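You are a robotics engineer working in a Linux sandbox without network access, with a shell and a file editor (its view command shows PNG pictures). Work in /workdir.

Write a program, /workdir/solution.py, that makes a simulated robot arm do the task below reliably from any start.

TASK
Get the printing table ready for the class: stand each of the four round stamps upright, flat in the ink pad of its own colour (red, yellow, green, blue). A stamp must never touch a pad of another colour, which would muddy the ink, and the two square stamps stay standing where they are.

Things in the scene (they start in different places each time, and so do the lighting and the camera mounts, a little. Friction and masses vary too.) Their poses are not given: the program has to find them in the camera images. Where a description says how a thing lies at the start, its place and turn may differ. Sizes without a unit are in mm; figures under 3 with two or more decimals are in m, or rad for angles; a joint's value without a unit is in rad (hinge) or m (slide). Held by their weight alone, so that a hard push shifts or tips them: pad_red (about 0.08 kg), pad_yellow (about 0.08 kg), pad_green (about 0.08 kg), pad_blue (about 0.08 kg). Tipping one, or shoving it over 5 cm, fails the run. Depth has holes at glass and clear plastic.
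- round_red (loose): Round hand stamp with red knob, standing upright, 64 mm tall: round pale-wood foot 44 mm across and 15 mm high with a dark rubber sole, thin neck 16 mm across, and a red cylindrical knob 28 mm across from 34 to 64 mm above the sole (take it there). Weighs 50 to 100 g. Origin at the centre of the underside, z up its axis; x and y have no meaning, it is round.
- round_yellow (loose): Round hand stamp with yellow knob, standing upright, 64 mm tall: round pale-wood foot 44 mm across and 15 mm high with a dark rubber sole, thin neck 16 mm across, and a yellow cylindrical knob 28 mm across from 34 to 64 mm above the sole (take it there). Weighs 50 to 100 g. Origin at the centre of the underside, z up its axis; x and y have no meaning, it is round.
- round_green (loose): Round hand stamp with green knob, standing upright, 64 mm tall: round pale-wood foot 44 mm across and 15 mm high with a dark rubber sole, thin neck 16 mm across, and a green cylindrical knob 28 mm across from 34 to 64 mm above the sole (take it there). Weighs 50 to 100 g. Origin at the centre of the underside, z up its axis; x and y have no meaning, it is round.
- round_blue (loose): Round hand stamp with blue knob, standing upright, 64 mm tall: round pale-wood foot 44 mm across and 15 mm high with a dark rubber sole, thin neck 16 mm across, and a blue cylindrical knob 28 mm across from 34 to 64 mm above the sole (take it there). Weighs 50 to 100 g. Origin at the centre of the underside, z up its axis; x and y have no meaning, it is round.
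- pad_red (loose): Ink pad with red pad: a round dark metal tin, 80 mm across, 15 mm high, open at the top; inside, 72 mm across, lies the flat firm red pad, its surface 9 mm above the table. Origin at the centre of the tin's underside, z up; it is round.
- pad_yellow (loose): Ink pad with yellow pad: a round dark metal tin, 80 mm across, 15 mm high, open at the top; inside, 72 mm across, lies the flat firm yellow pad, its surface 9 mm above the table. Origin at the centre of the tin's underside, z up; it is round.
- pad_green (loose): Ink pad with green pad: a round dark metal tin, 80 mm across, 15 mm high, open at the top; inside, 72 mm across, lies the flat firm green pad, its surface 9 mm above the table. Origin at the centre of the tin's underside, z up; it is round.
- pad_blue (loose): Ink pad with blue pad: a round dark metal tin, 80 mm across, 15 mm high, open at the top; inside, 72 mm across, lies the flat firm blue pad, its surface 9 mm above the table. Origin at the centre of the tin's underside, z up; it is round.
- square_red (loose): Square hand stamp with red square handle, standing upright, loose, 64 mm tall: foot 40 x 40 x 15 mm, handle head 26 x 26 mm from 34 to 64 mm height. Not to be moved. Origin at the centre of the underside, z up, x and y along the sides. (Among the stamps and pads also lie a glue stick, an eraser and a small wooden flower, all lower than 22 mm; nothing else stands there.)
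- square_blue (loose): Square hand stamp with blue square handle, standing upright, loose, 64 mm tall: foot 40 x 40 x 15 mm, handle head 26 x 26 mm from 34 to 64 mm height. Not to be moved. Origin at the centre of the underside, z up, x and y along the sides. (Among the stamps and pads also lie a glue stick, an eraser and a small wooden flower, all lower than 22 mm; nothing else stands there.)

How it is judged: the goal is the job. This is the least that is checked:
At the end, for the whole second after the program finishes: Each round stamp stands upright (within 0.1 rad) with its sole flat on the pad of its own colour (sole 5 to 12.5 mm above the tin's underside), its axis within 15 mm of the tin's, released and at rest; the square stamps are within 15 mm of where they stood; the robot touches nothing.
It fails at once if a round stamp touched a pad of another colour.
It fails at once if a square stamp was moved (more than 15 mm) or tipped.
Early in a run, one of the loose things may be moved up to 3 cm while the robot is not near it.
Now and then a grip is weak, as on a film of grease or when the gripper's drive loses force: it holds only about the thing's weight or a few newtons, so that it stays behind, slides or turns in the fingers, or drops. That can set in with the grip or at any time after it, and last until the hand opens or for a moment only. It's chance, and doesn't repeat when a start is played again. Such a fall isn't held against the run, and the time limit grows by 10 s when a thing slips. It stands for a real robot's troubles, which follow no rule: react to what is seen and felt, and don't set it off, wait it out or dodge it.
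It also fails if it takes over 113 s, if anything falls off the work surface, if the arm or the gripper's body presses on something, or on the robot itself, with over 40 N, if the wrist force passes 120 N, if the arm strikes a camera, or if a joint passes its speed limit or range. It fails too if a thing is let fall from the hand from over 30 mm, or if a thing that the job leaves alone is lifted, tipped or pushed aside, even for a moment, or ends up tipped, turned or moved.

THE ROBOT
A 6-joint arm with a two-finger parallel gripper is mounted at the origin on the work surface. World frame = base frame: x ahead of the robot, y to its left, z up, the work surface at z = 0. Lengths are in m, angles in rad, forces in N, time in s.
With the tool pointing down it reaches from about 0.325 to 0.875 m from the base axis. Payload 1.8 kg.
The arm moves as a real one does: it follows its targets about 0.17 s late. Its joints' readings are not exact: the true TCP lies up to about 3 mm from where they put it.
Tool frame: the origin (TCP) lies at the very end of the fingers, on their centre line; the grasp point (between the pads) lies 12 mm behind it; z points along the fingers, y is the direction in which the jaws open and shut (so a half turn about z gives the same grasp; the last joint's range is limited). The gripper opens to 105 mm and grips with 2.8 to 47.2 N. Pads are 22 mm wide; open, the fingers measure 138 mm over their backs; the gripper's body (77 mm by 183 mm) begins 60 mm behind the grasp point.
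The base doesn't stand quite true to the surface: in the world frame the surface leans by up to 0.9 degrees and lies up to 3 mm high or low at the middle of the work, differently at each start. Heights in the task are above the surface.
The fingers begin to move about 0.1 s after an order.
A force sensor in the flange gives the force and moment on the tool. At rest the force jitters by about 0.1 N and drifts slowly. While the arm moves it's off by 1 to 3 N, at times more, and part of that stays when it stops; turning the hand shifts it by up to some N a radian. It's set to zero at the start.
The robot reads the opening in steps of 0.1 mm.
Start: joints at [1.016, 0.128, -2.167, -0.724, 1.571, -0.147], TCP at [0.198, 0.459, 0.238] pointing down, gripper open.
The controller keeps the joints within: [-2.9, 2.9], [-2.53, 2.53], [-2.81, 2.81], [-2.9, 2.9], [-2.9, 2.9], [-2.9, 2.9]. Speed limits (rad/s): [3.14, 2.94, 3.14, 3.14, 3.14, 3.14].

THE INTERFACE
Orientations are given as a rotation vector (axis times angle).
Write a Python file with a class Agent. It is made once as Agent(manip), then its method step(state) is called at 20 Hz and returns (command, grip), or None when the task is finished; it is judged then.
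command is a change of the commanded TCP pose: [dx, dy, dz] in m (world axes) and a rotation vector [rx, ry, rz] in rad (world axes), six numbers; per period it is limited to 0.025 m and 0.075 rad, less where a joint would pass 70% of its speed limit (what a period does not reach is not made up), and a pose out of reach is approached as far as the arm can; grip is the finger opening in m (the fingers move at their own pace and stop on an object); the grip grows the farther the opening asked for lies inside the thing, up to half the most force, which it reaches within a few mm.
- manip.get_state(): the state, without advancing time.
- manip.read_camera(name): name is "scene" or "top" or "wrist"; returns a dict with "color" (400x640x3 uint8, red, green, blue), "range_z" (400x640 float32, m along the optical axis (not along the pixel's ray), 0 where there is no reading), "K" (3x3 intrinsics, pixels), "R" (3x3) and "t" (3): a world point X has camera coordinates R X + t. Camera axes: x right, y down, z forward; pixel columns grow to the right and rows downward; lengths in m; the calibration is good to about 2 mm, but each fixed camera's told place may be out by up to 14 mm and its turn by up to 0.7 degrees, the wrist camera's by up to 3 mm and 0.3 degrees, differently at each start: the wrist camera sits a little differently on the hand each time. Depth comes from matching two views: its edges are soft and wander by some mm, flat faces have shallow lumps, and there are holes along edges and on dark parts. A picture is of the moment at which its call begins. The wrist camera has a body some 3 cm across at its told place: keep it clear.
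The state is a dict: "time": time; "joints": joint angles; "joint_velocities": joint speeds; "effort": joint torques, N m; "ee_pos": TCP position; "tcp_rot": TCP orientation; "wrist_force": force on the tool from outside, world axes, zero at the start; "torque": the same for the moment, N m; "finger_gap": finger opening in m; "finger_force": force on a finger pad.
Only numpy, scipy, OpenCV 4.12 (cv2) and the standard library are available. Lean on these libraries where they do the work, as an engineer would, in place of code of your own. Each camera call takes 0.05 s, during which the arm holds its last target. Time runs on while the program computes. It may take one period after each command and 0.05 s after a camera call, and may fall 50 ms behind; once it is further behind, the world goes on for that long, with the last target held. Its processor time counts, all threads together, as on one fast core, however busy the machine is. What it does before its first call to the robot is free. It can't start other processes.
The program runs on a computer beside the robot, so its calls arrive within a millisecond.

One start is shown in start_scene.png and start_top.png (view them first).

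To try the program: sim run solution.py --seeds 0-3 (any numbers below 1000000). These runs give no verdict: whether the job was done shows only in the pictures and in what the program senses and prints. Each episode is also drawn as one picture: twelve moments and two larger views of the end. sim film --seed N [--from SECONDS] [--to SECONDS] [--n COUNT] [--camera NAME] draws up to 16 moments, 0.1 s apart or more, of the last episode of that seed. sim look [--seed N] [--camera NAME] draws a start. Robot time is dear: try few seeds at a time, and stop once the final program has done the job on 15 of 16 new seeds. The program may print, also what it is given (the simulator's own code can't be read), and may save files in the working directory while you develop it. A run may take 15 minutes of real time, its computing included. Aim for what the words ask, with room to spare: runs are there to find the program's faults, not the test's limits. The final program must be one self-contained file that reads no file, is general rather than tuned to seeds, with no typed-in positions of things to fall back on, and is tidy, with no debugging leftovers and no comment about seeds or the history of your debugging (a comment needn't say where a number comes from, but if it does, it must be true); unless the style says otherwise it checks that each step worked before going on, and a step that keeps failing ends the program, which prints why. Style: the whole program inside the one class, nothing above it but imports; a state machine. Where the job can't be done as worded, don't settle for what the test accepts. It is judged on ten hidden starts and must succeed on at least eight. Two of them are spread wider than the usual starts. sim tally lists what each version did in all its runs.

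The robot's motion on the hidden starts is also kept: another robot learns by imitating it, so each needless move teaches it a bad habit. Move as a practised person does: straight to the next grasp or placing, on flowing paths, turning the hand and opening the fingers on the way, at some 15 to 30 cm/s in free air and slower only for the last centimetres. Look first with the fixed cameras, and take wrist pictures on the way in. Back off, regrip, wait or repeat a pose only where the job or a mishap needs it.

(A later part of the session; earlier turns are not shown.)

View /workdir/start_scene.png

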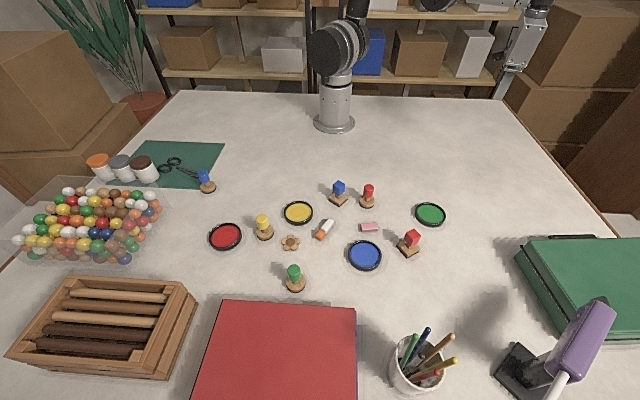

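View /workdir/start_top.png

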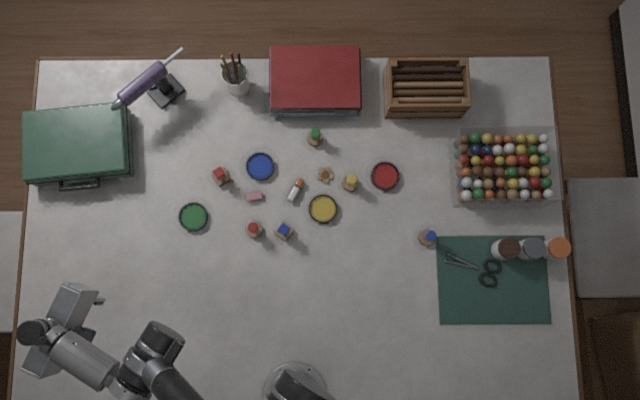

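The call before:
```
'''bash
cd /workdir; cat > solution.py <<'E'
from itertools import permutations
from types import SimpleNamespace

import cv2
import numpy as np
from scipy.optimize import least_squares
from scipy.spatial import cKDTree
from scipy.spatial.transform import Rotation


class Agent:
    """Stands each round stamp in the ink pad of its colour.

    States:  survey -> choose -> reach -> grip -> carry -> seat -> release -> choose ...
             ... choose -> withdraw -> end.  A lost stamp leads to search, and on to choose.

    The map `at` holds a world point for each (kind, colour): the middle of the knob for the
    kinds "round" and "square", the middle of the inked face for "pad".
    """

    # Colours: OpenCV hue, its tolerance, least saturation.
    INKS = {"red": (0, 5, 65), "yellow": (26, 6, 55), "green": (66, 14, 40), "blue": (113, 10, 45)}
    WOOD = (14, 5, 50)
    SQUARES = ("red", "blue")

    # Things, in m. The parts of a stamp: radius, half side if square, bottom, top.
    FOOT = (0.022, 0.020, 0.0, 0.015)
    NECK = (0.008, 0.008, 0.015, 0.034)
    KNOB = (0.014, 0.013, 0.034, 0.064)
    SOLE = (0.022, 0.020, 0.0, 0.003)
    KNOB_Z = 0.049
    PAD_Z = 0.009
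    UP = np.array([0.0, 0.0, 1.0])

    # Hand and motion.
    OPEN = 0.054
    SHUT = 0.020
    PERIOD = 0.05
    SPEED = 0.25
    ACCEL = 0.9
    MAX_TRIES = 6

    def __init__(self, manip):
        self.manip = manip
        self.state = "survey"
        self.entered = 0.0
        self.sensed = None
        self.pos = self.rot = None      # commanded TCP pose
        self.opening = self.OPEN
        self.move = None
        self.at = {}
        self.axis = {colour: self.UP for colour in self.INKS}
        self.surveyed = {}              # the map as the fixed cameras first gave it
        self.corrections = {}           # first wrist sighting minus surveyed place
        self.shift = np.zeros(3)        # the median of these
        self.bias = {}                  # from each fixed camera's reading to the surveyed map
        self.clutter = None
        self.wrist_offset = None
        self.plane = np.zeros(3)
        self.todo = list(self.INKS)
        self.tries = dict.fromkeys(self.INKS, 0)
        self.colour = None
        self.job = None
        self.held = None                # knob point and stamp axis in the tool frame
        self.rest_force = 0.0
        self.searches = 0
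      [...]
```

View /workdir/a.png

```text
True 0.451 [ 0.0011  0.0066 -0.    ] 2309 [('t', -0.35, -0.06), ('t', 0.17, 0.14), ('s', -0.34, -0.05), ('s', 0.18, 0.37), ('t', 0.18, -0.08), ('t', 0.04, 0.15), ('s', 0.19, -0.11), ('s', 0.05, 0.28)]
True 0.433 [ 0.009  -0.0111 -0.    ] 2269 [('t', 0.14, -0.13), ('t', -0.24, 0.11), ('s', -0.27, 0.23), ('s', 0.12, -0.17), ('t', 0.07, -0.06), ('t', 0.05, 0.21), ('s', 0.05, -0.09), ('s', 0.02, 0.18)]
True 0.436 [-0.0071 -0.0009  0.    ] 2288 [('t', -0.14, -0.13), ('t', 0.22, 0.27), ('s', -0.14, -0.23), ('s', 0.22, 0.33), ('t', -0.34, -0.08), ('t', 0.1, 0.24), ('s', -0.35, -0.1), ('s', 0.1, 0.29)]
True 0.422 [-0.0065  0.0031 -0.    ] 2300 [('t', -0.14, -0.14), ('t', 0.14, 0.19), ('s', -0.14, -0.08), ('s', 0.14, 0.12), ('t', -0.26, 0.02), ('t', -0.02, 0.17), ('s', -0.25, -0.22), ('s', -0.02, 0.33)]
True 0.473 [ 0.0049 -0.0009  0.    ] 2315 [('t', 0.14, -0.11), ('t', -0.16, 0.19), ('s', -0.16, 0.3), ('s', 0.14, -0.19), ('t', -0.31, -0.07), ('t', 0.14, 0.12), ('s', -0.31, -0.35), ('s', 0.13, 0.25)]
True 0.465 [ 0.0035 -0.0002  0.    ] 2327 [('t', 0.21, -0.19), ('t', 0.29, 0.23), ('s', 0.21, -0.18), ('s', 0.29, 0.3), ('t', -0.34, -0.2), ('t', 0.04, 0.2), ('s', -0.34, -0.08), ('s', 0.04, 0.13)]
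True 0.433 [0.0041 0.0035 0.    ] 2327 [('t', -0.35, -0.16), ('t', 0.0, 0.26), ('s', -0.34, -0.08), ('s', 0.01, 0.11), ('t', 0.02, -0.14), ('t', 0.1, 0.13), ('s', 0.02, -0.13), ('s', 0.11, 0.31)]
True 0.614 [-0.0028  0.0038  0.    ] 2303 [('t', 0.16, -0.17), ('t', 0.07, 0.15), ('s', 0.08, 0.31), ('t', -0.2, -0.03), ('t', -0.05, 0.12), ('s', -0.19, -0.08), ('s', -0.05, 0.32)]
0.3756258539999999 green
1.0
t 0.059 [-0.0181 -0.0052  0.0073] [ 0.0011 -0.0134 -0.    ] -0.0029895750530692204
   pad blue [0.4039 0.2446 0.0078] 1.0
t 0.06 [-0.0189 -0.0042  0.0074] [ 0.0011 -0.0134 -0.    ] -0.0029895750530692204
   pad blue [0.4032 0.2452 0.0077] 1.0
t 0.026 [-0.0192 -0.0027  0.0075] [ 0.0011 -0.0134 -0.    ] -0.0029895750530692204
   knob green [0.5437 0.3013 0.0452] 0.659 0.054 (array([0.542 , 0.3033, 0.0454]), array([-0.0017,  0.0066,  1.    ])) 0.012
   pad blue [0.403  0.2458 0.0081] 1.0
t 0.023 [-0.0191 -0.0013  0.0076] [ 0.0005 -0.0131 -0.    ] -0.0029895750530692204
   knob red [0.5999 0.113  0.045 ] 0.859 -0.023 None 0.003
   pad green [ 0.6346 -0.0272  0.0045] 1.0
   pad blue [0.4029 0.2462 0.0086] 1.0
t 0.023 [-0.0191 -0.0016  0.0077] [ 0.0007 -0.0134 -0.    ] -0.0029895750530692204
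   knob red [0.5998 0.1131 0.0451] 0.863 -0.017 None 0.003
   pad green [ 0.6347 -0.0273  0.0046] 1.0
   pad blue [0.4031 0.2463 0.0086] 1.0
   knob blue [0.4512 0.0475 0.048 ] 0.907 -0.074 None 0.003
t 0.023 [-0.0192 -0.0011  0.0077] [ 0.0007 -0.0134 -0.    ] -0.0029895750530692204
   knob red [0.5997 0.113  0.0451] 0.863 -0.017 None 0.003
   pad green [ 0.6348 -0.0273  0.0046] 1.0
   pad blue [0.4031 0.2464 0.0087] 1.0
   knob blue [0.4513 0.0474 0.048 ] 0.908 -0.076 None 0.003
t 0.026 [-0.019  -0.0007  0.0076] [ 0.0007 -0.0134 -0.    ] -0.0029895750530692204
   knob red [0.5997 0.113  0.0451] 0.864 -0.021 None 0.003
   pad green [ 0.6344 -0.0268  0.0046] 1.0
   pad blue [0.4029 0.2466 0.0088] 1.0
   knob blue [0.4508 0.0477 0.048 ] 0.912 -0.055 None 0.004
t 0.023 [-0.0191  0.0002  0.0076] [ 0.0007 -0.0134 -0.    ] -0.0029895750530692204
   pad green [ 0.6338 -0.0263  0.0045] 1.0
   pad blue [0.402  0.2475 0.009 ] 0.54
   knob blue [0.5299 0.0222 0.0465] 0.826 0.084 (array([0.5295, 0.023 , 0.0464]), array([0.0316, 0.0067, 0.9995])) 0.012
t 0.023 [-0.0189  0.0013  0.0076] [ 0.0007 -0.0134 -0.    ] -0.0029895750530692204
   pad green [ 0.6342 -0.0256  0.0046] 0.71
   knob blue [0.4491 0.0512 0.0482] 0.889 -0.066 None 0.002
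   knob blue [0.5284 0.0261 0.0467] 0.85 0.094 (array([0.5301, 0.029 , 0.0466]), array([0.0284, 0.003 , 0.9996])) 0.009
t 0.02 [-0.0188  0.0022  0.0078] [-0.0001 -0.0129 -0.    ] -0.0029895750530692204
   pad red [ 0.4218 -0.192   0.0085] 0.62
   knob red [ 0.5108 -0.2841  0.0466] 0.853 0.047 (array([ 0.5103, -0.2824,  0.0464]), array([ 0.0098, -0.0097,  0.9999])) 0.011
   pad yellow [ 0.6297 -0.2672  0.0044] 1.0
   knob blue [0.5293 0.0281 0.047 ] 0.865 0.067 (array([0.5287, 0.0262, 0.0469]), array([0.0221, 0.0073, 0.9997])) 0.013
t 0.024 [-0.0181  0.0034  0.0079] [-0.0001 -0.0129 -0.    ] -0.0029895750530692204
   pad red [ 0.4227 -0.1929  0.0086] 1.0
   knob red [ 0.5103 -0.2829  0.0467] 0.87 0.072 (array([ 0.5104, -0.2824,  0.0466]), array([ 0.0048, -0.0008,  1.    ])) 0.012
   pad yellow [ 0.6297 -0.2661  0.0046] 0.62
t 0.022 [-0.0178  0.004   0.0081] [-0.0001 -0.0129 -0.    ] -0.0029895750530692204
   pad red [ 0.4227 -0.194   0.0088] 0.71
   knob red [ 0.5096 -0.2819  0.0469] 0.877 0.087 (array([ 0.5099, -0.2818,  0.047 ]), array([0.0357, 0.0042, 0.9994])) 0.013
   pad yellow [ 0.6294 -0.2654  0.0048] 0.5
t 0.022 [-0.0174  0.0038  0.0078] [-0.0001 -0.0129 -0.    ] -0.0029895750530692204
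   pad red [ 0.4226 -0.194   0.0088] 0.62
   knob red [ 0.5096 -0.2816  0.0469] 0.879 0.092 (array([ 0.5099, -0.28  ,  0.047 ]), array([ 0.0275, -0.0101,  0.9996])) 0.014
   pad yellow [ 0.6295 -0.2653  0.0049] 0.5
```

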